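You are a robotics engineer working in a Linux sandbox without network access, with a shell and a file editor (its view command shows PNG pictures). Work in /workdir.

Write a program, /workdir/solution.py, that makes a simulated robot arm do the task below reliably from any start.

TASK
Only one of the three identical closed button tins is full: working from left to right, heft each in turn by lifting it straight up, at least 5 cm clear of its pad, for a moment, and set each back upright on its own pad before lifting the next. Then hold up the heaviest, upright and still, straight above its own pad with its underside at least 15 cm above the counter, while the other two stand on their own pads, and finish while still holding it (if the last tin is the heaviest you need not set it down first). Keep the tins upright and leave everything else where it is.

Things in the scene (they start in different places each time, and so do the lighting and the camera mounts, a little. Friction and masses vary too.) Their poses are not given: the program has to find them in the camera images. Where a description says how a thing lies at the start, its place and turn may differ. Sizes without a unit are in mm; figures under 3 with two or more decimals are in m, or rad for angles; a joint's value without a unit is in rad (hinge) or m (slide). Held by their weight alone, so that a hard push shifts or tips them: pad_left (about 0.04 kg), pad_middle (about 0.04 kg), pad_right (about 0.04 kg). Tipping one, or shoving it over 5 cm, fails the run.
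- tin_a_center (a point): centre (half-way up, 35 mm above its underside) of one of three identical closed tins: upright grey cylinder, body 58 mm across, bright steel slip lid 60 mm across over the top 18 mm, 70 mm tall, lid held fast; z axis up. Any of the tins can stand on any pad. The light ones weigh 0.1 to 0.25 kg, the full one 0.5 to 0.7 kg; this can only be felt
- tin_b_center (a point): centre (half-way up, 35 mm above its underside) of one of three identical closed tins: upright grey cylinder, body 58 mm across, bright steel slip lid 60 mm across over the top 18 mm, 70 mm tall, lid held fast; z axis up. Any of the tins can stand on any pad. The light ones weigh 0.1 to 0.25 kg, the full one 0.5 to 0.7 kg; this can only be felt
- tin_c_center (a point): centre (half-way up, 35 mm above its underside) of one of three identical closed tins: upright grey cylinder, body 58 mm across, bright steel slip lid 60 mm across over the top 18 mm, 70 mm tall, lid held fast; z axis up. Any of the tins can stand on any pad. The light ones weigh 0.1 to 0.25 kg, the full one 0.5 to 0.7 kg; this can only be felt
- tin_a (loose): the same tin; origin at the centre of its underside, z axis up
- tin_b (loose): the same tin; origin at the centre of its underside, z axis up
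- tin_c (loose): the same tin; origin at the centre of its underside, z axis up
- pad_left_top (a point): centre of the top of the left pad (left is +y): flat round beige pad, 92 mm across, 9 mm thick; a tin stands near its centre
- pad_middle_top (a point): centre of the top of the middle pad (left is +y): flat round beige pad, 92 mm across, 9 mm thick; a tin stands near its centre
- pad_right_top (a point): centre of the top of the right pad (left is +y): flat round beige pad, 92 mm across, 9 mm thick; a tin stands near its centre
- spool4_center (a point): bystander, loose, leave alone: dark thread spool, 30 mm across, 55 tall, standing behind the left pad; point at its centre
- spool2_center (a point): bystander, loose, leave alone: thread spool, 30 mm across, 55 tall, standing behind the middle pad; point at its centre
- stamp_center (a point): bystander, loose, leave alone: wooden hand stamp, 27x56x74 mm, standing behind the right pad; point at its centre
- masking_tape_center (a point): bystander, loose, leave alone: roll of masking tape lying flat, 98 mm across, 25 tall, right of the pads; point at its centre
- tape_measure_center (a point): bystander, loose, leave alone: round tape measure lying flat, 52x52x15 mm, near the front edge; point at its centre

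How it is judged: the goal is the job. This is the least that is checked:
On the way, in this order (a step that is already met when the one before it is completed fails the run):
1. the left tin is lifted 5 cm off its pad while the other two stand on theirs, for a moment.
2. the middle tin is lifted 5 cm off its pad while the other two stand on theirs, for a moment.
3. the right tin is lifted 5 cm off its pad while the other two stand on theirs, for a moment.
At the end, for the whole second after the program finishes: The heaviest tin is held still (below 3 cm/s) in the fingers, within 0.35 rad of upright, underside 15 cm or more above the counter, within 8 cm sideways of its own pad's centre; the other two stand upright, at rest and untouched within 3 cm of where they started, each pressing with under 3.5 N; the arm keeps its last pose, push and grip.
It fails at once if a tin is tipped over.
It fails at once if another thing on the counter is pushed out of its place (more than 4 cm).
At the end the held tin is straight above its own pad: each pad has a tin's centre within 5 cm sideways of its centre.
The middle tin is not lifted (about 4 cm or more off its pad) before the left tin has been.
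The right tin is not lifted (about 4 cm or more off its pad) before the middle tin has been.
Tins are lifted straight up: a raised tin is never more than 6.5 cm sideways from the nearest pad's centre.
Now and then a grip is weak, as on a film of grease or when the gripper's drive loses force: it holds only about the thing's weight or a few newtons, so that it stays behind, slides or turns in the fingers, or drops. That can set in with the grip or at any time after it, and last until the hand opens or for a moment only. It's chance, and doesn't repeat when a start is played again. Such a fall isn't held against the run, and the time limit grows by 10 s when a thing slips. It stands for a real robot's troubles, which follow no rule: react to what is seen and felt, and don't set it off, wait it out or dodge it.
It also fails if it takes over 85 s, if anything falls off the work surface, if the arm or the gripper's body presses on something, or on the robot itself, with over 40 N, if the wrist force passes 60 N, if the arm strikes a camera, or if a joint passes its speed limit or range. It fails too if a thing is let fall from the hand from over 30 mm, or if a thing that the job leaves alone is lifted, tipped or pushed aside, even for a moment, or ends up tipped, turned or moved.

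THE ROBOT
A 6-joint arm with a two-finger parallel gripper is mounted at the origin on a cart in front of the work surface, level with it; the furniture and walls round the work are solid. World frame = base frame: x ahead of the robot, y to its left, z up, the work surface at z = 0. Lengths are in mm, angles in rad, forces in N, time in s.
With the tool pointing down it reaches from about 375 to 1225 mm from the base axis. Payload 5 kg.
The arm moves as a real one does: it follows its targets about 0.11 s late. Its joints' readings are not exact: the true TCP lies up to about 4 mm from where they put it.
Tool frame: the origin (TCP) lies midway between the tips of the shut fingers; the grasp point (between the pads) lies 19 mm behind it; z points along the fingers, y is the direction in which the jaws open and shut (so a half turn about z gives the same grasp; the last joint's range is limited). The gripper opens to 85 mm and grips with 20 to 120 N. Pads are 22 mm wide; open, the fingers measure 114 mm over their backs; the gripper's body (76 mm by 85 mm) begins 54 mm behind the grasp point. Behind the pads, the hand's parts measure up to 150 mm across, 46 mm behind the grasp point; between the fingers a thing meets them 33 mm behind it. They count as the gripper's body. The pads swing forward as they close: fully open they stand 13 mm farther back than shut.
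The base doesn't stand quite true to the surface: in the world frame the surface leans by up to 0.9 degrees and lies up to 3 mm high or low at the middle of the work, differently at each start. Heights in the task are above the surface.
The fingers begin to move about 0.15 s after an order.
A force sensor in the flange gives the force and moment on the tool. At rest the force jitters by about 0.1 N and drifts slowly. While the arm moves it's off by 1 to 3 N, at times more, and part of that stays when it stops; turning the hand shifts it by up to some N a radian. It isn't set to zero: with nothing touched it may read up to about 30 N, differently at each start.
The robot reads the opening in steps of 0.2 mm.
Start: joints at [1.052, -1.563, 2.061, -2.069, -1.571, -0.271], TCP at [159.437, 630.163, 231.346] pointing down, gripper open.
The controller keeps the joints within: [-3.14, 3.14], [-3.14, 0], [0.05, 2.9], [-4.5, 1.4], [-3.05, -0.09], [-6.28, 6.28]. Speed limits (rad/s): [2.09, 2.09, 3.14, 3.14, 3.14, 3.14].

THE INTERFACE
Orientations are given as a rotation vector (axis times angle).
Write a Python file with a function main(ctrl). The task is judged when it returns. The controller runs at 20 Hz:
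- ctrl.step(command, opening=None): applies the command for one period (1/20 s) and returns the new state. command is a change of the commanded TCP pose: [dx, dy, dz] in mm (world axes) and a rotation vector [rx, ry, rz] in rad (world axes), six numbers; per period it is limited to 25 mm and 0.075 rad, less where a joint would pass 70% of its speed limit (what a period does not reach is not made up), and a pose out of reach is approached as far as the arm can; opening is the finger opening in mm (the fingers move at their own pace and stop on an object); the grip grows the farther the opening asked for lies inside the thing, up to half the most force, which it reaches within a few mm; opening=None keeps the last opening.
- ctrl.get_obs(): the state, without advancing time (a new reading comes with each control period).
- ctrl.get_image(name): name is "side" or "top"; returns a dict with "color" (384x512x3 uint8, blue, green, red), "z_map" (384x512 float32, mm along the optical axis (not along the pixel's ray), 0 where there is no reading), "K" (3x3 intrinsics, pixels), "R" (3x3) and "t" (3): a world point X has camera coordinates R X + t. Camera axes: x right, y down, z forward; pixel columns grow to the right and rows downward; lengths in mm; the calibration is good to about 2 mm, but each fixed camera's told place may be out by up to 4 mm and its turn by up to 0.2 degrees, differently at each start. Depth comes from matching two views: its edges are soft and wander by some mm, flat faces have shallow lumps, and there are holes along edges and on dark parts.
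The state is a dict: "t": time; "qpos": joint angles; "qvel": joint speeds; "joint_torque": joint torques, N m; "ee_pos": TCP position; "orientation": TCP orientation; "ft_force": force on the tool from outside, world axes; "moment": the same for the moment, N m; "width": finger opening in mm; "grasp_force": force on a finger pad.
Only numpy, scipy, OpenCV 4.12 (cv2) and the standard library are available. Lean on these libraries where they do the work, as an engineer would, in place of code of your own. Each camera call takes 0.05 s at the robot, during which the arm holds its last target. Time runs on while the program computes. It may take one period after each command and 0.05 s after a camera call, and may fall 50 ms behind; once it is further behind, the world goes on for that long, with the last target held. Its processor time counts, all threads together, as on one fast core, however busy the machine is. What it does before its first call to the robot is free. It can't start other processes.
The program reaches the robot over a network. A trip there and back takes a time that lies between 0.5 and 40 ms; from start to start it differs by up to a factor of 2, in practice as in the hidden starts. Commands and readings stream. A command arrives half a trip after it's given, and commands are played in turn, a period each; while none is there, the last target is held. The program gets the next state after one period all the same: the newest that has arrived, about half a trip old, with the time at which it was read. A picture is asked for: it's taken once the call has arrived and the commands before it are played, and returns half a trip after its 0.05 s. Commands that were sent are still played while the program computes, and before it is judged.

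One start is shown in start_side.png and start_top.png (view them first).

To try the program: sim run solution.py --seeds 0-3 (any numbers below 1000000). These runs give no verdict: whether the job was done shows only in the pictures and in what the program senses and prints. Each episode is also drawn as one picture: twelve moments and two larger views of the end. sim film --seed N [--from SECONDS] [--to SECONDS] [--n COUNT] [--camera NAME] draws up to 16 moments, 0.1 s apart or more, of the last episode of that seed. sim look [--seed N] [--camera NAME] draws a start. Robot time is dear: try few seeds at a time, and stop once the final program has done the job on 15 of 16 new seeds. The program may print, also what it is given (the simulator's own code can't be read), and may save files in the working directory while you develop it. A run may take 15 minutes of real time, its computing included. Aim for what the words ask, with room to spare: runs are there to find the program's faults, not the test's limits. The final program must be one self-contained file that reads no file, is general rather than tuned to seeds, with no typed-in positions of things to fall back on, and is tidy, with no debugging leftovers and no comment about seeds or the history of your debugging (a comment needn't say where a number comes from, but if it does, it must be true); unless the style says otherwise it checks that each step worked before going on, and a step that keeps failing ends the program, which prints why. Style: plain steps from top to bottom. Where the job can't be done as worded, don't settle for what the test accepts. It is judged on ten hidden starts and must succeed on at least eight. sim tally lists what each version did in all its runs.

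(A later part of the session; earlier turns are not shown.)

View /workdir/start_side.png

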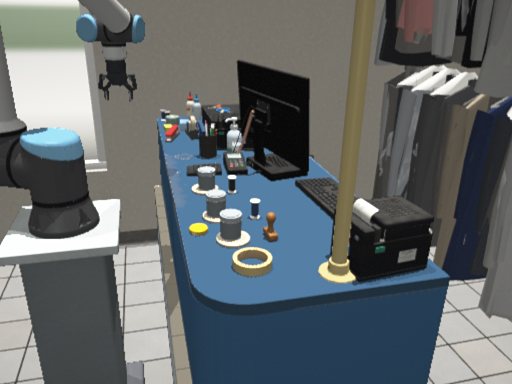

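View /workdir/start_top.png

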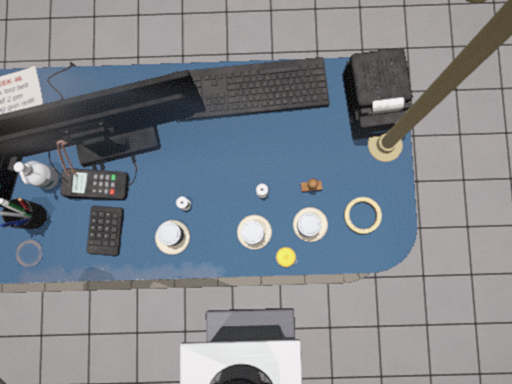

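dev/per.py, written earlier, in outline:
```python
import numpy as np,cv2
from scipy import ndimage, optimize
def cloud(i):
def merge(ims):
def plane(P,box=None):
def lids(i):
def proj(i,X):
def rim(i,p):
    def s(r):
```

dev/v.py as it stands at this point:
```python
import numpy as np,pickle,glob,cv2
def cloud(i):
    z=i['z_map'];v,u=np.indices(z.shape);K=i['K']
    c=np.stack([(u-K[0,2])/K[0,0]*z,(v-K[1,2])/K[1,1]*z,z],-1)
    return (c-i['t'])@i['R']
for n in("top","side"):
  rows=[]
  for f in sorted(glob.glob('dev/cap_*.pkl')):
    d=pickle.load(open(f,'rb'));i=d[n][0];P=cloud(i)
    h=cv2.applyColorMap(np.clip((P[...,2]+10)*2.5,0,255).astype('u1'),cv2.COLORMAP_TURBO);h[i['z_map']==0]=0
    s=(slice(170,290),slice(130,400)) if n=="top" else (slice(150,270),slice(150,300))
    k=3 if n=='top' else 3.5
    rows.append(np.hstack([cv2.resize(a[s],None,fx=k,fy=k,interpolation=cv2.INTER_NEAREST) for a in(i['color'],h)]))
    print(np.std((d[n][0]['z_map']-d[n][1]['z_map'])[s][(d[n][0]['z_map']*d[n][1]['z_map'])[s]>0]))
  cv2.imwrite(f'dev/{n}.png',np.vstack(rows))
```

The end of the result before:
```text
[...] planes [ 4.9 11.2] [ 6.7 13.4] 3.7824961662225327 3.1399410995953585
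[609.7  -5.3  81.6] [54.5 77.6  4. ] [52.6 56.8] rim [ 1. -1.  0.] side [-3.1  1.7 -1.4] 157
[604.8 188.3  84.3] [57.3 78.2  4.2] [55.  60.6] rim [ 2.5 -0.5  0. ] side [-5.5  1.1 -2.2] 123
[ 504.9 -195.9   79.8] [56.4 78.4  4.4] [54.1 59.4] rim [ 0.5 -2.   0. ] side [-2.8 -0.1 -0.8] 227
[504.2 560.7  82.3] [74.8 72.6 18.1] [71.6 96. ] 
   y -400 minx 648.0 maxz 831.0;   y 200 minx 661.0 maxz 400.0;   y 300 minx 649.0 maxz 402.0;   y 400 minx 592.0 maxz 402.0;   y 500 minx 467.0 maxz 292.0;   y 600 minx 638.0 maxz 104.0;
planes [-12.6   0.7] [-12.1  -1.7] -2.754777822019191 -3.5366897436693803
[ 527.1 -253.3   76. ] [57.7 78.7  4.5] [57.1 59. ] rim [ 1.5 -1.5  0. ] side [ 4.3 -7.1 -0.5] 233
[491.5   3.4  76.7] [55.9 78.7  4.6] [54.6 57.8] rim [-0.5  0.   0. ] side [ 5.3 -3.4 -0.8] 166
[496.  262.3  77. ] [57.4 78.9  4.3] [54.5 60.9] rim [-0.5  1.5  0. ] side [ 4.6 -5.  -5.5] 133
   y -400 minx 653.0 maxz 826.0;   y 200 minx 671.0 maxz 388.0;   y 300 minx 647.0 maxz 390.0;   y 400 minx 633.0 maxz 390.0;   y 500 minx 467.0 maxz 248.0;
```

```bash
cd /workdir; cat > dev/v2.py <<'E'
import sys;sys.path.insert(0,'dev')
from per import *
import glob,pickle
rows=[]
for f in sorted(glob.glob('dev/cap_*.pkl')):
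    d=pickle.load(open(f,'rb'));P=np.vstack([cloud(merge(d[n])).reshape(-1,3) for n in('top','side')]);P=P[np.isfinite(P[:,0])]
    P=P[(P[:,0]>200)&(P[:,0]<1000)&(P[:,1]>-600)&(P[:,1]<800)&(P[:,2]>-20)]
    M=np.full((200,350),-20.);np.maximum.at(M,(((1000-P[:,0])/4).astype(int),((800-P[:,1])/4).astype(int)),P[:,2])
    im=cv2.resize(cv2.applyColorMap(np.clip(np.sqrt(M+20)*12,0,255).astype('u1'),cv2.COLORMAP_TURBO),None,fx=2,fy=2,interpolation=0)
    for x in range(200,1000,100):cv2.putText(im,str(x),(0,(1000-x)//2),0,.4,(255,255,255))
    for y in range(-500,800,100):cv2.putText(im,'|'+str(y),((800-y)//2,390),0,.35,(255,255,255))
    rows.append(im)
cv2.imwrite('dev/map.png',np.vstack([np.hstack(rows[:2]),np.hstack(rows[2:])]))
E
python3 dev/v2.py
```

View /workdir/dev/map.png

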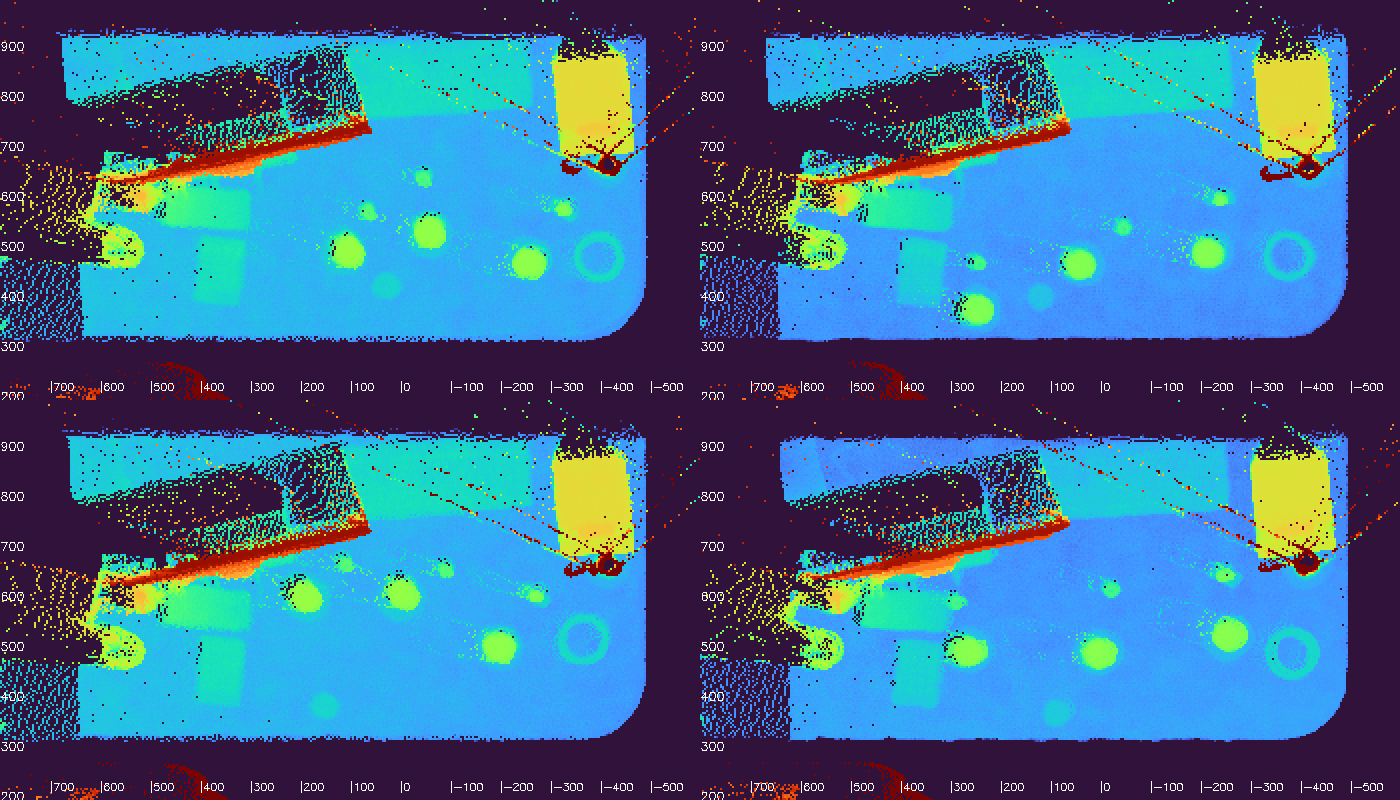

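```bash
cd /workdir; (sed '/^if __name__/,$d' dev/per.py; cat <<'E'
import pickle,time
from scipy.spatial.transform import Rotation as Rot
def main(ctrl):
    log=[];ims=[];o=ctrl.get_obs();S=dict(p=o['ee_pos'].copy(),r=Rot.from_rotvec(o['orientation']),tag='',o=o)
    def step(d=np.zeros(6),op=None):
        o=ctrl.step(d,op);S['p']=S['p']+d[:3];S['r']=Rot.from_rotvec(d[3:])*S['r'];log.append(dict(o,tag=S['tag'],cmd=S['p'].copy()));S['o']=o;return o
    def wait(T,tag,op=None):
        S['tag']=tag
        for _ in range(int(T*20)):step(op=op)
    def move(p,T,tag,r=None):
        S['tag']=tag;d=np.r_[p-S['p'],(r*S['r'].inv()).as_rotvec() if r is not None else np.zeros(3)]
        s=np.diff((1-np.cos(np.linspace(0,np.pi,int(T*20)+1)))/2)
        for k in s:step(d*k)
    def snap(tag): ims.append((tag,S['o'],ctrl.get_image('side')))
    t=merge([ctrl.get_image('top') for _ in range(3)]);s=merge([ctrl.get_image('side') for _ in range(3)])
    T=[]
    for x in lids(t)[0]:
        if 50<x[1]<66 and x[3]<8:
            r=rim(t,x[0]);q,n=sidefit(s,x[0]);T.append((r+q)/2);print(r,q)
    T.sort(key=lambda p:-p[1]);home=S['p'].copy()
    R=Rot.from_euler('z',np.radians(12))*Rot.from_euler('x',np.pi)
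    move(np.array([330,350,231.]),1.6,'via',R)
    try:
      for k,p in enumerate(T):
        move(p+[0,0,30],1.5,'hover');wait(.7,'hoverw');snap('hover')
        g=p-[0,0,36];move(g,1,'down');wait(.7,'downw');snap('down')
        S['tag']='close'
        for w in np.arange(84,49,-1.5):step(op=w)
        wait(.7,'closew');snap('closed')
        move(g+[0,0,70],1.2,'lift');wait(1.2,'liftw');snap('lifted')
        move(g+[0,0,3],1.2,'lower');wait(.5,'lowerw');f0=S['o']['ft_force'][2];S['tag']='touch'
        for _ in range(25):
            if step(np.array([0,0,-.25,0,0,0]))['ft_force'][2]-f0>9:break
        wait(.4,'touchw');wait(1,'open',85)
        move(p+[0,0,30],1,'up');wait(.7,'upw')
      move(np.array([330,350,231.]),2.5,'via');move(home,1.5,'home');wait(.3,'x')
      t2=merge([ctrl.get_image('top') for _ in range(3)])
    finally:
      pickle.dump(dict(log=log,ims=ims,t=t,s=s,T=T,t2=locals().get('t2')),open('/workdir/dev/exp_%d.pkl'%(time.time()*1000),'wb'))
E
) > dev/exp.py; sim run dev/exp.py --seeds 0-2; ls pics dev
```

```text
seed 0: ran (49.25 s)
  peaks (forces smoothed over 0.04 s; joint_speed as a share of its limit): {'wrist_N': 17.35, 'joint_speed': 0.46}
  printed:
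    [536.08458172 -59.14833092  81.39724743] [529.59542295 -58.60096145  79.13322962]
    [496.63793219 100.61871357  84.35120383] [491.19895824 103.58749986  79.75609767]
    [ 474.82677807 -258.80112897   80.42775816] [ 470.17446895 -258.28446332   79.53436751]
seed 1: ran (49.19 s)
  peaks (forces smoothed over 0.04 s; joint_speed as a share of its limit): {'wrist_N': 13.56, 'joint_speed': 0.43}
  printed:
    [ 528.5690664  -254.81681198   76.01715081] [ 532.91471391 -261.94377875   75.47986288]
    [491.0401627    3.37677378  76.68007461] [ 4.96332684e+02 -3.98564418e-02  7.59260680e+01]
    [495.48752452 263.81985137  77.04691936] [500.06052065 258.804938    71.53567474]
seed 2: ran (48.76 s)
  peaks (forces smoothed over 0.04 s; joint_speed as a share of its limit): {'wrist_N': 56.39, 'joint_speed': 0.4}
  printed:
    [610.74727855  -6.32681106  81.60158842] [607.67407525  -4.62754923  80.18629437]
    [607.25694925 187.82240259  84.30647987] [601.72724994 188.87340485  82.10339741]
    [ 505.39391143 -197.94969596   79.77199694] [ 502.57924495 -198.00327222   78.98995639]
seed 0 drawn, picture: /workdir/pics/film_7_0.png
seed 1 drawn, picture: /workdir/pics/film_7_1.png
seed 2 drawn, picture: /workdir/pics/film_7_2.png
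3 run
dev:
cap.py
cap_1799216574695.pkl
cap_1799216574749.pkl
cap_1799216574973.pkl
cap_1799216575559.pkl
exp.py
exp_1799216923630.pkl
exp_1799216937224.pkl
exp_1799216940910.pkl
map.png
per.py
side.png
top.png
v.py
v2.py

pics:
film_7_0.png
film_7_1.png
film_7_2.png
```

View /workdir/pics/film_7_2.png

```bash
cd /workdir; cat > dev/a.py <<'E'
import sys;sys.path.insert(0,'dev')
from per import *
import glob,pickle,itertools
np.set_printoptions(precision=2,suppress=True,linewidth=200)
for f in sorted(glob.glob('dev/exp_*.pkl')):
    d=pickle.load(open(f,'rb'));print(f,d['T'])
    for tag,g in itertools.groupby(d['log'],lambda o:o['tag']):
        g=list(g);F=np.array([o['ft_force'] for o in g]);M=np.array([o['moment'] for o in g]);J=np.array([o['joint_torque'] for o in g]);o=g[-1]
        print('%-7s %5.1f'%(tag,o['t']),'F',F[-6:].mean(0),'rng',np.ptp(F,axis=0),'M',M[-6:].mean(0)*100,'J',J[-6:,1:4].mean(0),'err',o['ee_pos']-o['cmd'],'w',o['width'],round(o['grasp_force'],1))
    a=[rim(d['t'],x[0]) for x in lids(d['t'])[0] if 50<x[1]<66];b=[rim(d['t2'],x[0]) for x in lids(d['t2'])[0] if 50<x[1]<66]
    print(np.array(sorted(b,key=lambda p:-p[1]))-np.array(sorted(a,key=lambda p:-p[1])))
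E
python3 dev/a.py
```

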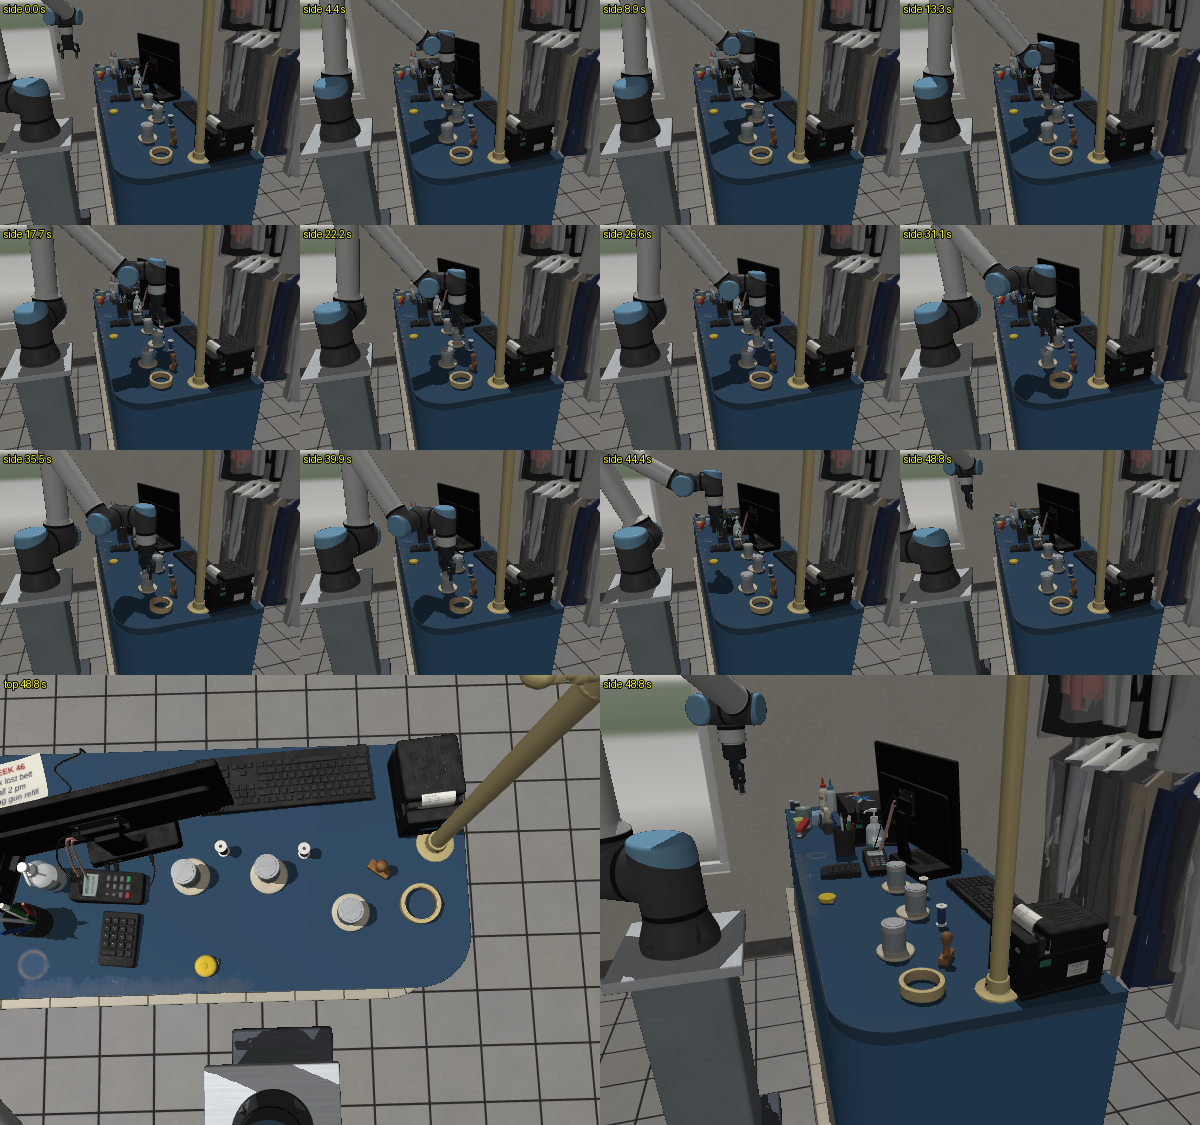

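```text
dev/exp_1799216923630.pkl [array([604.49, 188.35,  83.2 ]), array([609.21,  -5.48,  80.89]), array([ 503.99, -197.98,   79.38])]
via       1.9 F [ -1.32  -5.91 -18.35] rng [3.   4.54 5.1 ] M [20.03 -3.   -4.24] J [-12.12 -42.94  -4.17] err [-2.27  3.86  0.02] w 85.47 0.0
hover     3.4 F [ -0.98  -6.21 -18.03] rng [3.35 3.21 2.48] M [ 23.51 -10.03  -3.45] J [-52.33 -33.95  -3.78] err [-4.24  2.46  1.84] w 85.47 0.0
hoverw    4.1 F [ -1.92  -5.59 -17.18] rng [0.98 0.36 0.66] M [29.88  1.35 -3.73] J [-46.37 -35.19  -4.1 ] err [ 0. -0. -0.] w 85.47 0.0
down      5.2 F [ -1.91  -5.61 -18.2 ] rng [1.57 1.42 2.61] M [30.2   1.82 -3.26] J [-53.97 -32.33  -3.89] err [-0.12 -0.01  2.15] w 85.47 0.0
downw     5.9 F [ -2.14  -5.4  -17.11] rng [0.54 0.41 1.04] M [29.74  1.11 -4.26] J [-51.36 -30.72  -4.11] err [0. 0. 0.] w 85.47 0.0
close     7.1 F [ -2.54  -5.4  -12.92] rng [1.34 0.32 7.17] M [29.84 18.7  -3.71] J [-48.88 -29.09  -3.76] err [0.44 0.02 0.43] w 58.386 63.0
closew    7.8 F [ -2.86  -5.42 -10.18] rng [0.37 0.3  0.43] M [32.41 24.65 -4.23] J [-47.26 -28.02  -3.51] err [0.44 0.02 0.42] w 58.386 63.0
lift      9.1 F [ -1.71  -5.5  -19.64] rng [2.06 1.5  9.91] M [31.5   2.09 -3.19] J [-44.94 -34.99  -4.47] err [-0.02  0.01 -1.72] w 58.386 64.4
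liftw    10.3 F [ -1.81  -5.76 -20.01] rng [0.49 0.43 0.64] M [32.18  1.54 -3.9 ] J [-47.14 -36.34  -4.31] err [-0.13 -0.   -0.13] w 58.386 64.4
lower    11.5 F [ -1.8   -5.54 -19.37] rng [1.33 1.86 1.99] M [30.34  1.52 -3.45] J [-54.33 -32.95  -4.14] err [-0.23 -0.01  1.4 ] w 58.386 64.4
lowerw   12.0 F [ -1.47  -5.37 -19.21] rng [0.66 0.51 0.71] M [30.62  2.17 -3.18] J [-52.15 -31.73  -4.31] err [-0.13 -0.   -0.12] w 58.386 64.4
touch    12.7 F [ -2.02  -5.65 -16.59] rng [2.25 0.83 9.71] M [30.5  13.99 -3.82] J [-50.8  -30.67  -4.12] err [0.18 0.01 0.69] w 58.386 64.9
touchw   13.1 F [-4.33 -5.97 -5.68] rng [1.01 0.57 0.9 ] M [29.93 66.3  -4.04] J [-44.65 -26.86  -3.36] err [0.62 0.03 0.64] w 58.386 65.3
open     14.1 F [ -1.67  -5.6  -17.35] rng [ 2.86  1.01 11.7 ] M [30.09  1.58 -3.49] J [-51.37 -30.7   -4.11] err [ 0. -0.  0.] w 85.02600000000001 0.0
up       15.1 F [ -2.15  -5.46 -17.8 ] rng [1.61 1.35 1.45] M [31.39  1.93 -3.49] J [-43.72 -33.54  -4.32] err [ 0.14  0.02 -2.15] w 85.02600000000001 0.0
upw      15.8 F [ -1.88  -5.27 -18.01] rng [0.63 0.29 0.79] M [31.1   2.03 -4.12] J [-46.39 -35.19  -4.1 ] err [ 0. -0.  0.] w 85.02600000000001 0.0
hover    17.3 F [ -1.59  -5.46 -17.95] rng [2.05 2.2  2.07] M [22.22  2.19 -3.33] J [-43.11 -34.76  -4.09] err [-0.03  2.98  0.04] w 85.02600000000001 0.0
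hoverw   18.0 F [ -1.69  -5.04 -18.17] rng [0.37 0.34 0.76] M [30.73  1.99 -3.41] J [-42.56 -34.98  -4.11] err [ 0. -0.  0.] w 85.02600000000001 0.0
down     19.0 F [ -1.49  -5.05 -18.  ] rng [1.27 1.24 2.36] M [29.3   1.63 -3.5 ] J [-50.54 -31.94  -3.87] err [-0.12  0.02  2.16] w 85.02600000000001 0.0
downw    19.7 F [ -1.75  -5.05 -17.65] rng [0.36 0.65 0.73] M [29.76  1.82 -3.65] J [-47.82 -30.27  -4.12] err [0. 0. 0.] w 85.02600000000001 0.0
close    21.0 F [ -2.4   -5.31 -13.63] rng [1.33 0.62 7.47] M [38.1  19.36 -3.48] J [-45.35 -28.62  -3.77] err [ 0.44 -0.12  0.42] w 58.386 62.8
closew   21.7 F [ -2.54  -5.28 -10.64] rng [0.23 0.2  0.33] M [44.2  25.34 -3.3 ] J [-43.76 -27.51  -3.51] err [ 0.44 -0.12  0.42] w 58.386 62.8
lift     22.9 F [ -2.02  -5.35 -19.16] rng [1.95 1.91 8.65] M [31.18  1.66 -3.7 ] J [-40.92 -34.69  -4.49] err [-0.    0.01 -1.7 ] w 58.386 64.3
liftw    24.1 F [ -2.03  -5.41 -19.01] rng [0.44 0.37 0.64] M [30.59  1.77 -4.09] J [-43.16 -36.07  -4.29] err [-0.11  0.04 -0.12] w 59.052 34.3
lower    25.4 F [-2.9  -5.75 -9.9 ] rng [ 4.76  3.46 37.42] M [40.44 34.82 -2.87] J [-46.92 -29.83  -3.52] err [ 0.97 -0.27  2.48] w 58.164 70.4
lowerw   25.9 F [-6.97 -4.52 24.61] rng [0.48 0.29 1.5 ] M [151.1  153.78  -1.69] J [-24.19 -14.69  -0.9 ] err [ 2.48 -0.65  2.41] w 58.164 71.1
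touch    26.1 F [-7.27 -4.61 29.37] rng [0.58 0.36 8.99] M [157.23 166.54  -1.57] J [-21.29 -12.73  -0.52] err [ 2.88 -0.77  3.28] w 58.164 72.0
touchw   26.5 F [-8.62 -4.67 38.55] rng [0.95 0.31 1.66] M [181.96 205.67  -1.46] J [-16.36  -9.32   0.23] err [ 3.31 -0.88  3.23] w 58.164 72.4
open     27.5 F [ -1.84  -5.74 -17.16] rng [ 7.16  1.39 56.9 ] M [29.84  1.78 -3.71] J [-47.67 -30.43  -4.1 ] err [-0.  0.  0.] w 85.02600000000001 0.0
up       28.5 F [ -1.46  -5.41 -17.68] rng [1.68 2.02 1.62] M [31.56  2.3  -3.45] J [-39.95 -33.38  -4.32] err [ 0.14 -0.03 -2.08] w 85.02600000000001 0.0
upw      29.2 F [ -1.29  -5.75 -17.92] rng [0.37 0.46 0.45] M [31.26  2.43 -3.01] J [-42.57 -34.97  -4.11] err [ 0. -0.  0.] w 85.02600000000001 0.0
hover    30.7 F [ -1.98  -5.84 -17.95] rng [2.2  2.72 2.05] M [22.29  6.55 -3.18] J [-31.35 -35.04  -4.08] err [1.67 2.95 0.03] w 85.02600000000001 0.0
hoverw   31.4 F [ -1.35  -5.29 -17.86] rng [0.57 0.55 0.48] M [29.97  2.49 -2.8 ] J [-31.29 -34.92  -4.12] err [-0.  0. -0.] w 85.02600000000001 0.0
down     32.4 F [ -1.7   -5.05 -17.7 ] rng [1.57 1.67 1.29] M [29.48  1.97 -3.7 ] J [-40.12 -31.28  -3.84] err [-0.09  0.06  2.2 ] w 85.02600000000001 0.0
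downw    33.1 F [ -2.16  -5.61 -17.27] rng [0.46 0.4  0.52] M [29.57  1.86 -4.36] J [-37.38 -29.52  -4.12] err [0. 0. 0.] w 85.02600000000001 0.0
close    34.4 F [ -2.56  -4.75 -11.3 ] rng [ 1.59  1.58 10.18] M [69.94 31.41 -3.32] J [-34.31 -27.47  -3.82] err [ 0.43 -0.32  0.47] w 58.386 61.8
closew   35.1 F [-2.81 -4.51 -7.5 ] rng [0.38 0.28 0.23] M [84.38 43.42 -3.21] J [-32.48 -26.19  -3.53] err [ 0.43 -0.32  0.47] w 58.386 61.8
lift     36.3 F [ -2.12  -4.95 -23.21] rng [ 2.81  1.81 16.22] M [31.87  0.81 -3.64] J [-31.31 -36.52  -4.96] err [-0.22  0.2  -1.98] w 58.386 65.2
liftw    37.5 F [ -2.2   -5.58 -23.34] rng [0.58 0.62 0.47] M [31.94  0.27 -4.08] J [-33.68 -38.03  -4.76] err [-0.31  0.27 -0.38] w 58.386 65.2
lower    38.8 F [ -1.76  -4.72 -23.31] rng [1.99 1.55 2.67] M [30.37  0.51 -3.29] J [-42.07 -33.64  -4.55] err [-0.4   0.33  1.22] w 58.386 65.2
lowerw   39.3 F [ -1.62  -4.99 -22.75] rng [0.41 0.41 0.61] M [30.17  0.55 -3.56] J [-39.8  -32.22  -4.76] err [-0.31  0.27 -0.32] w 58.386 65.2
touch    39.9 F [ -2.23  -4.98 -19.54] rng [ 2.2   1.69 12.43] M [43.87 13.54 -3.78] J [-38.29 -30.89  -4.52] err [0.02 0.   0.55] w 58.386 66.3
touchw   40.3 F [-4.37 -3.87 -5.67] rng [0.51 0.33 1.18] M [103.22  67.75  -3.9 ] J [-31.79 -26.16  -3.65] err [ 0.42 -0.31  0.49] w 58.386 66.7
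open     41.3 F [ -2.49  -5.33 -17.92] rng [ 2.01  1.5  12.42] M [30.13  1.79 -4.62] J [-37.37 -29.52  -4.13] err [ 0. -0.  0.] w 85.02600000000001 0.0
up       42.3 F [ -1.77  -5.38 -17.69] rng [1.58 1.7  2.77] M [30.94  2.54 -3.7 ] J [-28.47 -33.15  -4.4 ] err [ 0.12 -0.08 -2.16] w 85.02600000000001 0.0
upw      43.0 F [ -1.22  -5.46 -17.8 ] rng [0.4  0.57 0.41] M [30.41  2.65 -2.92] J [-31.29 -34.9   -4.11] err [0. 0. 0.] w 85.02600000000001 0.0
via      45.5 F [ -2.27  -4.83 -17.93] rng [3.35 3.69 2.15] M [40.58  4.86 -3.47] J [-13.53 -41.11  -4.07] err [ 1.02 -3.09 -0.65] w 85.02600000000001 0.0
home     47.0 F [ -2.09  -5.39 -17.79] rng [2.38 2.55 2.19] M [43.71  9.52 -3.08] J [-45.55 -39.19  -3.99] err [ 2.69 -4.34  0.06] w 85.02600000000001 0.0
x        47.3 F [ -1.99  -5.46 -18.16] rng [1.15 0.74 1.27] M [35.82  3.78 -4.12] J [-44.59 -40.52  -4.07] err [-0.01 -0.01 -0.02] w 85.02600000000001 0.0
[[-0.39  2.86  0.03]
 [ 2.34  3.42 -0.63]
 [-0.34  3.82 -0.72]]
dev/exp_1799216937224.pkl [array([493.92, 102.1 ,  82.05]), array([532.84, -58.87,  80.27]), array([ 472.5 , -258.54,   79.98])]
via       1.9 F [ 11.24   8.83 -21.18] rng [7.14 6.19 3.1 ] M [  0.52 -42.46 -10.79] J [-11.86 -43.    -4.18] err [-2.27  3.86  0.02] w 85.47 0.0
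hover     3.4 F [ 10.92   7.44 -20.92] rng [3.09 4.36 2.77] M [ -1.67 -41.65  -9.76] J [-29.61 -35.57  -3.71] err [-2.55  3.85  1.79] w 85.47 0.0
hoverw    4.1 F [ 10.24   8.9  -21.06] rng [0.47 0.4  0.53] M [  9.13 -33.36  -9.54] J [-24.82 -35.22  -4.12] err [0. 0. 0.] w 85.47 0.0
down      5.2 F [ 10.67   8.11 -20.95] rng [1.36 1.67 1.42] M [  7.92 -34.88 -10.01] J [-34.09 -31.3   -3.8 ] err [-0.1   0.    2.23] w 85.47 0.0
downw     5.9 F [ 10.74   8.49 -20.48] rng [0.37 0.7  0.45] M [  7.99 -35.12  -9.8 ] J [-31.28 -29.45  -4.12] err [0. 0. 0.] w 85.47 0.0
close     7.1 F [  9.03   8.82 -14.59] rng [2.88 1.16 9.77] M [25.71  2.88 -8.98] J [-28.48 -27.55  -3.75] err [ 0.5  -0.04  0.42] w 58.608 61.9
closew    7.8 F [  8.58   8.8  -11.1 ] rng [0.5  0.37 0.34] M [29.36 18.34 -8.6 ] J [-26.89 -26.42  -3.47] err [ 0.5  -0.04  0.42] w 58.608 61.9
lift      9.1 F [ 10.26   8.27 -26.72] rng [ 3.03  1.81 15.78] M [  7.99 -33.93  -9.58] J [-24.86 -37.15  -5.05] err [-0.33  0.06 -2.01] w 58.608 65.4
liftw    10.3 F [ 10.67   8.4  -26.78] rng [0.5  0.54 0.33] M [  8.02 -35.26 -10.  ] J [-27.27 -38.71  -4.82] err [-0.45  0.07 -0.42] w 58.608 65.4
lower    11.5 F [ 10.45   8.23 -27.26] rng [1.4  1.09 2.6 ] M [  8.32 -34.94  -9.92] J [-36.16 -33.99  -4.59] err [-0.54  0.07  1.22] w 58.608 65.4
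lowerw   12.0 F [ 10.9    8.57 -26.27] rng [0.48 0.36 0.68] M [  9.8  -36.1  -10.59] J [-33.75 -32.47  -4.8 ] err [-0.45  0.07 -0.34] w 58.608 65.4
touch    12.6 F [ 10.08   8.98 -22.93] rng [ 2.46  0.68 12.4 ] M [ 13.54 -19.52  -9.63] J [-32.4  -31.15  -4.56] err [-0.04  0.02  0.49] w 58.608 66.2
touchw   13.0 F [ 7.91  9.13 -9.  ] rng [0.25 0.36 1.48] M [33.07 46.21 -8.45] J [-26.24 -26.37  -3.56] err [ 0.49 -0.04  0.44] w 58.608 66.7
open     14.0 F [ 10.6    8.24 -20.58] rng [ 2.87  0.98 12.04] M [  6.97 -34.69  -9.61] J [-31.28 -29.46  -4.12] err [-0.  0.  0.] w 85.02600000000001 0.0
up       15.0 F [ 10.65   8.35 -20.91] rng [1.   1.21 1.7 ] M [  7.82 -35.27  -9.89] J [-21.92 -33.39  -4.41] err [ 0.14 -0.01 -2.17] w 85.02600000000001 0.0
upw      15.7 F [ 10.4    8.12 -20.93] rng [0.43 0.46 0.81] M [  6.55 -34.15  -9.53] J [-24.81 -35.22  -4.11] err [-0.  0.  0.] w 85.02600000000001 0.0
hover    17.2 F [ 10.66   8.35 -20.3 ] rng [1.7  2.14 2.06] M [  2.62 -36.26  -9.6 ] J [-31.66 -34.11  -4.06] err [-0.56  2.47  0.04] w 85.02600000000001 0.0
hoverw   17.9 F [ 10.6    8.16 -21.18] rng [0.77 0.45 0.31] M [  6.15 -34.27  -9.65] J [-30.36 -34.95  -4.1 ] err [-0.  0.  0.] w 85.02600000000001 0.0
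down     19.0 F [ 10.78   8.66 -20.89] rng [1.43 2.36 2.36] M [  7.35 -35.48 -10.04] J [-39.18 -31.29  -3.83] err [-0.11  0.04  2.21] w 85.02600000000001 0.0
downw    19.7 F [ 10.99   8.6  -20.59] rng [0.32 0.8  0.73] M [  8.42 -35.51 -10.21] J [-36.48 -29.51  -4.13] err [0. 0. 0.] w 85.02600000000001 0.0
close    20.9 F [ 10.22   8.78 -15.98] rng [1.66 0.48 7.96] M [ 19.4  -19.95  -9.96] J [-34.24 -27.82  -3.75] err [ 0.42 -0.18  0.38] w 58.608 62.5
closew   21.6 F [  9.94   8.94 -12.84] rng [0.38 0.36 0.45] M [ 27.1  -13.74  -9.75] J [-32.86 -26.74  -3.49] err [ 0.42 -0.18  0.38] w 58.608 62.5
lift     22.9 F [ 10.61   8.65 -22.35] rng [1.31 1.64 9.46] M [  8.42 -34.77  -9.87] J [-28.4  -34.58  -4.51] err [ 0.01  0.01 -1.7 ] w 58.608 64.3
liftw    24.1 F [ 10.76   8.02 -22.27] rng [0.33 0.92 0.74] M [  5.94 -35.19 -10.14] J [-30.73 -36.01  -4.28] err [-0.1   0.05 -0.1 ] w 58.608 64.3
lower    25.3 F [ 10.71   8.29 -22.4 ] rng [1.57 1.81 2.31] M [  8.46 -35.19 -10.1 ] J [-39.22 -31.82  -4.08] err [-0.19  0.08  1.46] w 58.608 64.3
lowerw   25.8 F [ 11.02   8.46 -21.49] rng [0.35 0.31 0.98] M [  8.31 -35.91 -10.14] J [-36.89 -30.44  -4.28] err [-0.1   0.05 -0.08] w 58.608 64.3
touch    26.5 F [  9.76   8.43 -17.14] rng [ 2.48  1.25 13.75] M [ 18.48 -13.91  -9.78] J [-35.   -28.82  -3.96] err [ 0.37 -0.16  0.85] w 58.608 65.3
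touchw   26.9 F [ 7.75  9.07 -3.73] rng [0.34 0.3  1.2 ] M [56.94 40.8  -9.58] J [-28.41 -23.83  -2.94] err [ 0.84 -0.36  0.79] w 58.608 65.7
open     27.9 F [ 10.8    8.63 -20.67] rng [ 3.4   0.74 17.32] M [  8.49 -35.45  -9.93] J [-36.53 -29.48  -4.11] err [-0.  0.  0.] w 85.02600000000001 0.0
up       28.9 F [ 10.41   8.35 -20.7 ] rng [1.65 1.33 1.9 ] M [  7.87 -34.62  -9.64] J [-27.5  -33.18  -4.38] err [ 0.14 -0.05 -2.18] w 85.02600000000001 0.0
upw      29.6 F [ 10.72   8.16 -21.25] rng [0.46 0.42 0.55] M [  6.37 -35.13 -10.32] J [-30.38 -34.97  -4.1 ] err [0. 0. 0.] w 85.02600000000001 0.0
hover    31.1 F [ 10.57   8.08 -20.63] rng [2.44 2.71 1.74] M [  0.46 -32.36 -10.09] J [-31.71 -34.3   -4.07] err [0.98 3.05 0.02] w 85.02600000000001 0.0
hoverw   31.8 F [ 11.29   8.82 -21.09] rng [0.53 0.52 0.45] M [  8.59 -36.46 -10.41] J [-30.65 -35.01  -4.13] err [-0.  0. -0.] w 85.02600000000001 0.0
down     32.9 F [ 10.73   8.47 -20.4 ] rng [1.12 1.52 1.82] M [  8.76 -33.92  -9.78] J [-39.47 -31.38  -3.87] err [-0.09  0.08  2.2 ] w 85.02600000000001 0.0
downw    33.6 F [ 10.69   8.69 -19.96] rng [0.56 0.81 0.91] M [  8.94 -34.36  -9.87] J [-36.75 -29.61  -4.13] err [-0.  0.  0.] w 85.02600000000001 0.0
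close    34.8 F [ 10.1    9.27 -14.57] rng [1.42 1.43 9.04] M [ 36.63 -16.24  -9.18] J [-34.2  -27.8   -3.79] err [ 0.34 -0.34  0.41] w 58.608 62.2
closew   35.5 F [  9.81   9.66 -11.32] rng [0.32 0.36 0.28] M [49.63 -9.28 -9.22] J [-32.65 -26.65  -3.55] err [ 0.34 -0.34  0.41] w 58.608 62.2
lift     36.8 F [ 10.91   8.55 -22.88] rng [ 2.07  1.28 12.23] M [  7.82 -34.59  -9.78] J [-29.03 -34.95  -4.58] err [-0.03  0.05 -1.75] w 58.386 64.5
liftw    38.0 F [ 11.16   8.51 -23.03] rng [0.47 0.69 1.09] M [  7.7  -36.46 -10.25] J [-31.37 -36.41  -4.35] err [-0.11  0.12 -0.15] w 58.386 64.5
lower    39.2 F [ 10.45   9.02 -22.93] rng [1.44 2.08 1.77] M [  9.06 -34.19  -9.82] J [-39.8  -32.2   -4.16] err [-0.18  0.18  1.42] w 58.386 64.5
lowerw   39.7 F [ 10.85   8.69 -22.45] rng [0.26 0.8  0.49] M [  9.26 -35.27 -10.11] J [-37.54 -30.83  -4.36] err [-0.11  0.12 -0.13] w 58.386 64.5
touch    40.4 F [ 10.35   8.99 -19.46] rng [ 2.02  1.64 11.85] M [ 21.31 -24.07 -10.04] J [-36.22 -29.63  -4.18] err [ 0.13 -0.13  0.68] w 58.608 65.4
touchw   40.8 F [ 8.67 10.93 -5.87] rng [0.29 0.49 1.4 ] M [89.04 24.92 -8.72] J [-30.06 -25.2   -3.36] err [ 0.49 -0.49  0.62] w 58.608 65.8
open     41.8 F [ 10.9    8.81 -20.41] rng [ 2.56  2.68 14.69] M [  9.16 -35.5   -9.93] J [-36.78 -29.58  -4.13] err [-0.  0.  0.] w 85.02600000000001 0.0
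up       42.8 F [ 10.94   8.37 -20.75] rng [1.99 1.17 1.72] M [  7.8  -35.08 -10.01] J [-27.81 -33.26  -4.38] err [ 0.1  -0.09 -2.17] w 85.02600000000001 0.0
upw      43.5 F [ 10.69   8.42 -21.06] rng [0.63 0.51 1.1 ] M [  7.51 -34.46  -9.71] J [-30.65 -35.01  -4.11] err [-0.  0.  0.] w 85.02600000000001 0.0
via      46.0 F [ 10.67   8.71 -21.06] rng [3.89 4.76 3.61] M [ 17.25 -33.31 -10.02] J [-13.78 -41.02  -4.05] err [ 0.85 -3.43 -0.64] w 85.02600000000001 0.0
home     47.5 F [ 10.66   8.9  -21.  ] rng [3.01 3.79 3.76] M [ 19.49 -28.48  -9.8 ] J [-45.3  -39.26  -3.99] err [ 2.68 -4.34  0.06] w 85.02600000000001 0.0
x        47.8 F [ 10.74   8.29 -20.82] rng [0.41 1.   1.1 ] M [ 11.08 -33.76  -9.95] J [-44.33 -40.56  -4.08] err [-0.01 -0.   -0.01] w 85.02600000000001 0.0
[[ 0.08  3.18 -0.66]
 [-0.32  2.87  0.59]
 [-0.06  4.08 -0.21]]
dev/exp_1799216940910.pkl [array([497.77, 261.31,  74.29]), array([493.69,   1.67,  76.3 ]), array([ 530.74, -258.38,   75.75])]
via       1.9 F [ -2.08 -12.24  -4.96] rng [4.63 3.29 3.31] M [-17.18   3.71 -19.99] J [-10.76 -43.31  -4.22] err [-2.27  3.86  0.02] w 85.47 0.0
hover     3.4 F [ -1.85 -11.9   -5.6 ] rng [2.32 1.59 2.39] M [ -9.83   2.52 -19.92] J [-39.27 -35.08  -3.77] err [-2.63  1.34  1.96] w 85.47 0.0
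hoverw    4.1 F [ -1.76 -11.25  -5.65] rng [0.54 0.98 0.71] M [ -5.9   10.74 -18.99] J [-34.67 -34.77  -4.13] err [ 0. -0.  0.] w 85.47 0.0
down      5.2 F [ -2.16 -12.19  -5.13] rng [1.17 1.72 1.35] M [ -6.07   9.29 -20.21] J [-43.37 -31.27  -3.87] err [-0.11 -0.03  2.19] w 85.47 0.0
downw     5.9 F [ -2.12 -11.67  -4.67] rng [0.47 0.5  0.75] M [ -5.88   9.11 -19.51] J [-40.62 -29.55  -4.14] err [-0. -0. -0.] w 85.47 0.0
close     7.1 F [ -2.44 -11.6   -0.74] rng [0.62 0.86 6.79] M [ -2.71  23.14 -19.64] J [-38.57 -28.09  -3.79] err [0.39 0.08 0.34] w 58.608 62.8
closew    7.8 F [ -2.57 -11.7    1.83] rng [0.29 0.39 0.3 ] M [ -0.52  27.87 -19.92] J [-37.33 -27.19  -3.56] err [0.39 0.08 0.34] w 58.608 62.8
lift      9.1 F [ -2.34 -12.28  -7.19] rng [2.24 1.48 9.61] M [ -6.56  11.88 -20.42] J [-32.93 -34.55  -4.55] err [-0.02  0.   -1.72] w 58.608 64.4
liftw    10.3 F [ -2.03 -12.06  -7.18] rng [0.28 0.65 0.52] M [ -5.96  10.91 -20.33] J [-35.26 -35.95  -4.34] err [-0.13 -0.02 -0.12] w 58.608 64.4
lower    11.5 F [ -1.77 -11.97  -7.08] rng [1.56 1.69 1.86] M [ -6.45   9.83 -20.56] J [-43.51 -31.91  -4.13] err [-0.22 -0.05  1.43] w 58.608 64.4
lowerw   12.0 F [ -2.03 -12.21  -7.04] rng [0.3  0.3  0.32] M [ -6.37  10.75 -20.65] J [-41.26 -30.6   -4.33] err [-0.13 -0.02 -0.11] w 58.608 64.4
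touch    12.7 F [ -2.61 -12.06  -3.72] rng [1.61 0.58 9.71] M [ -7.66  19.29 -19.99] J [-40.63 -29.89  -4.2 ] err [0.11 0.02 0.61] w 58.608 64.8
touchw   13.1 F [ -4.57 -12.22   6.75] rng [0.38 0.36 1.  ] M [-10.43  63.86 -20.1 ] J [-34.84 -25.89  -3.31] err [0.6  0.12 0.54] w 58.608 65.1
open     14.1 F [ -1.72 -11.74  -4.65] rng [ 3.11  0.81 11.85] M [ -6.13   8.99 -19.62] J [-40.65 -29.54  -4.14] err [ 0. -0.  0.] w 85.02600000000001 0.0
up       15.1 F [ -1.82 -12.33  -5.13] rng [1.27 1.75 1.82] M [ -5.93  10.69 -20.27] J [-31.86 -33.05  -4.4 ] err [ 0.14  0.03 -2.17] w 85.02600000000001 0.0
upw      15.8 F [ -1.97 -12.23  -5.95] rng [0.51 0.67 1.38] M [ -6.01  10.78 -20.8 ] J [-34.68 -34.77  -4.13] err [-0. -0.  0.] w 85.02600000000001 0.0
hover    17.3 F [ -1.97 -12.25  -5.51] rng [2.08 3.17 1.92] M [-17.32  10.55 -19.2 ] J [-22.98 -34.99  -4.13] err [ 0.14  4.01 -0.01] w 85.02600000000001 0.0
hoverw   18.0 F [ -1.88 -11.61  -5.44] rng [0.41 1.07 0.99] M [ -6.04  10.54 -19.16] J [-22.78 -35.18  -4.13] err [ 0. -0.  0.] w 85.02600000000001 0.0
down     19.0 F [ -2.13 -11.96  -5.07] rng [1.21 1.88 1.46] M [ -6.47   9.7  -20.5 ] J [-32.33 -31.1   -3.81] err [-0.1   0.02  2.24] w 85.02600000000001 0.0
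downw    19.7 F [ -1.94 -12.28  -4.95] rng [0.46 0.58 0.91] M [ -6.55   9.45 -20.76] J [-29.55 -29.25  -4.12] err [-0. -0. -0.] w 85.02600000000001 0.0
close    21.0 F [ -2.51 -12.38  -0.38] rng [1.47 0.71 7.71] M [ 10.13  26.47 -21.16] J [-27.43 -27.49  -3.76] err [ 0.44 -0.14  0.35] w 58.608 62.4
closew   21.7 F [ -2.68 -12.19   2.38] rng [0.28 0.29 0.26] M [ 18.97  32.82 -21.09] J [-26.2  -26.45  -3.51] err [ 0.44 -0.14  0.35] w 58.608 62.4
lift     22.9 F [ -1.6  -12.    -6.62] rng [1.59 1.73 9.87] M [ -6.51  11.02 -20.06] J [-20.77 -34.9   -4.6 ] err [-0.01  0.01 -1.72] w 58.608 64.4
liftw    24.1 F [ -2.24 -11.56  -6.99] rng [0.55 0.71 0.31] M [ -6.16  10.68 -19.41] J [-23.18 -36.38  -4.32] err [-0.12  0.05 -0.12] w 58.608 64.4
lower    25.4 F [ -1.88 -11.85  -6.86] rng [1.27 1.25 1.15] M [ -6.82   9.81 -19.9 ] J [-32.32 -31.74  -4.09] err [-0.21  0.06  1.48] w 58.608 64.4
lowerw   25.9 F [ -1.86 -12.01  -6.71] rng [0.32 0.37 0.44] M [ -6.64  10.03 -20.13] J [-30.   -30.29  -4.36] err [-0.12  0.04 -0.09] w 58.608 64.4
touch    26.5 F [ -2.37 -12.1   -4.34] rng [1.98 0.7  9.71] M [  0.35  22.51 -20.64] J [-29.31 -29.46  -4.19] err [ 0.13 -0.04  0.62] w 58.608 65.1
touchw   26.9 F [ -4.02 -11.47   8.35] rng [0.43 0.26 1.78] M [ 36.65  69.16 -20.4 ] J [-23.87 -24.92  -3.23] err [ 0.67 -0.21  0.56] w 58.608 65.5
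open     27.9 F [ -1.97 -12.46  -5.37] rng [ 2.32  1.28 13.87] M [ -6.55  10.56 -20.97] J [-29.57 -29.2   -4.13] err [-0. -0.  0.] w 85.02600000000001 0.0
up       28.9 F [ -1.84 -11.79  -5.18] rng [1.63 1.81 2.09] M [ -6.25  11.35 -20.06] J [-19.78 -33.34  -4.45] err [ 0.14 -0.04 -2.18] w 85.02600000000001 0.0
upw      29.6 F [ -1.47 -11.54  -5.69] rng [0.48 0.55 0.79] M [ -5.99  10.77 -19.04] J [-22.78 -35.2   -4.14] err [-0. -0.  0.] w 85.02600000000001 0.0
hover    31.1 F [ -1.87 -12.76  -5.63] rng [2.88 3.16 2.  ] M [-17.49   9.32 -19.92] J [-41.87 -32.79  -4.05] err [-0.52  3.95  0.05] w 85.02600000000001 0.0
hoverw   31.8 F [ -2.25 -12.05  -5.18] rng [0.39 0.48 0.47] M [ -6.6   10.63 -20.56] J [-39.4  -34.8   -4.12] err [-0. -0.  0.] w 85.02600000000001 0.0
down     32.9 F [ -2.1  -12.1   -5.09] rng [1.27 1.32 1.29] M [ -6.64   9.57 -20.61] J [-47.69 -31.56  -3.88] err [-0.1   0.07  2.17] w 85.02600000000001 0.0
downw    33.6 F [ -2.45 -12.21  -4.64] rng [0.43 0.51 0.37] M [ -6.59   9.58 -20.57] J [-44.99 -29.89  -4.12] err [-0. -0.  0.] w 85.02600000000001 0.0
close    34.8 F [ -3.25 -11.47   0.48] rng [1.77 2.29 8.26] M [ 17.6   36.45 -21.08] J [-42.14 -28.29  -3.83] err [ 0.33 -0.3   0.42] w 58.608 62.2
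closew   35.5 F [ -1.43 -12.85  -2.46] rng [2.39 2.97 7.14] M [-27.81 -15.64 -21.03] J [-43.5  -27.94  -3.51] err [ 0.24 -0.23  0.24] w 59.052 40.3
lift     36.8 F [ -2.15 -12.09 -11.25] rng [ 1.39  1.74 11.92] M [ -7.35  12.49 -20.31] J [-40.2  -36.87  -5.06] err [-0.26  0.25 -2.05] w 58.608 65.4
liftw    38.0 F [ -2.12 -12.48 -11.47] rng [0.68 0.34 0.36] M [ -7.54  11.52 -21.17] J [-42.54 -38.34  -4.87] err [-0.36  0.33 -0.47] w 58.608 65.4
lower    39.2 F [ -2.27 -11.61 -11.37] rng [1.78 1.97 1.84] M [ -7.78  10.51 -19.86] J [-50.51 -34.32  -4.68] err [-0.44  0.39  1.13] w 58.608 65.4
lowerw   39.7 F [ -2.17 -12.07 -11.07] rng [0.31 0.48 0.7 ] M [ -7.77  10.69 -20.53] J [-48.17 -32.97  -4.86] err [-0.35  0.32 -0.4 ] w 58.608 65.4
touch    40.3 F [ -2.67 -11.63  -8.32] rng [1.59 1.87 9.95] M [ -0.9   18.63 -20.41] J [-46.86 -31.91  -4.64] err [-0.11  0.1   0.41] w 58.608 66.0
touchw   40.7 F [-4.24 -9.96  3.47] rng [0.3  0.34 0.95] M [ 41.43  60.25 -19.79] J [-40.65 -27.91  -3.81] err [ 0.24 -0.21  0.34] w 58.608 66.4
open     41.7 F [ -2.16 -11.96  -4.67] rng [2.39 2.35 8.38] M [ -6.88   9.13 -20.32] J [-45.   -29.9   -4.12] err [-0.  0. -0.] w 85.02600000000001 0.0
up       42.7 F [ -2.07 -12.    -5.06] rng [1.62 1.65 1.39] M [ -6.24  11.35 -20.3 ] J [-36.63 -33.14  -4.36] err [ 0.11 -0.09 -2.15] w 85.02600000000001 0.0
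upw      43.4 F [ -2.51 -12.24  -5.81] rng [0.63 0.98 0.28] M [ -6.6   11.65 -20.91] J [-39.39 -34.81  -4.14] err [-0.  0.  0.] w 85.02600000000001 0.0
via      45.9 F [ -2.44 -12.    -5.31] rng [3.3  3.78 3.07] M [  3.79  13.5  -21.03] J [-12.17 -41.47  -4.1 ] err [ 1.18 -3.43 -0.66] w 85.02600000000001 0.0
home     47.4 F [ -2.44 -11.78  -4.63] rng [2.52 4.42 3.08] M [  5.89  17.17 -21.32] J [-44.25 -39.58  -4.02] err [ 2.68 -4.34  0.06] w 85.02600000000001 0.0
x        47.7 F [ -1.66 -12.46  -5.04] rng [0.61 1.1  0.47] M [ -2.2   11.57 -21.37] J [-43.29 -40.9   -4.11] err [-0.01 -0.01 -0.02] w 85.02600000000001 0.0
[[-0.31  4.21 -0.45]
 [-0.8   5.37  0.26]
 [-0.28  4.93  0.36]]
```

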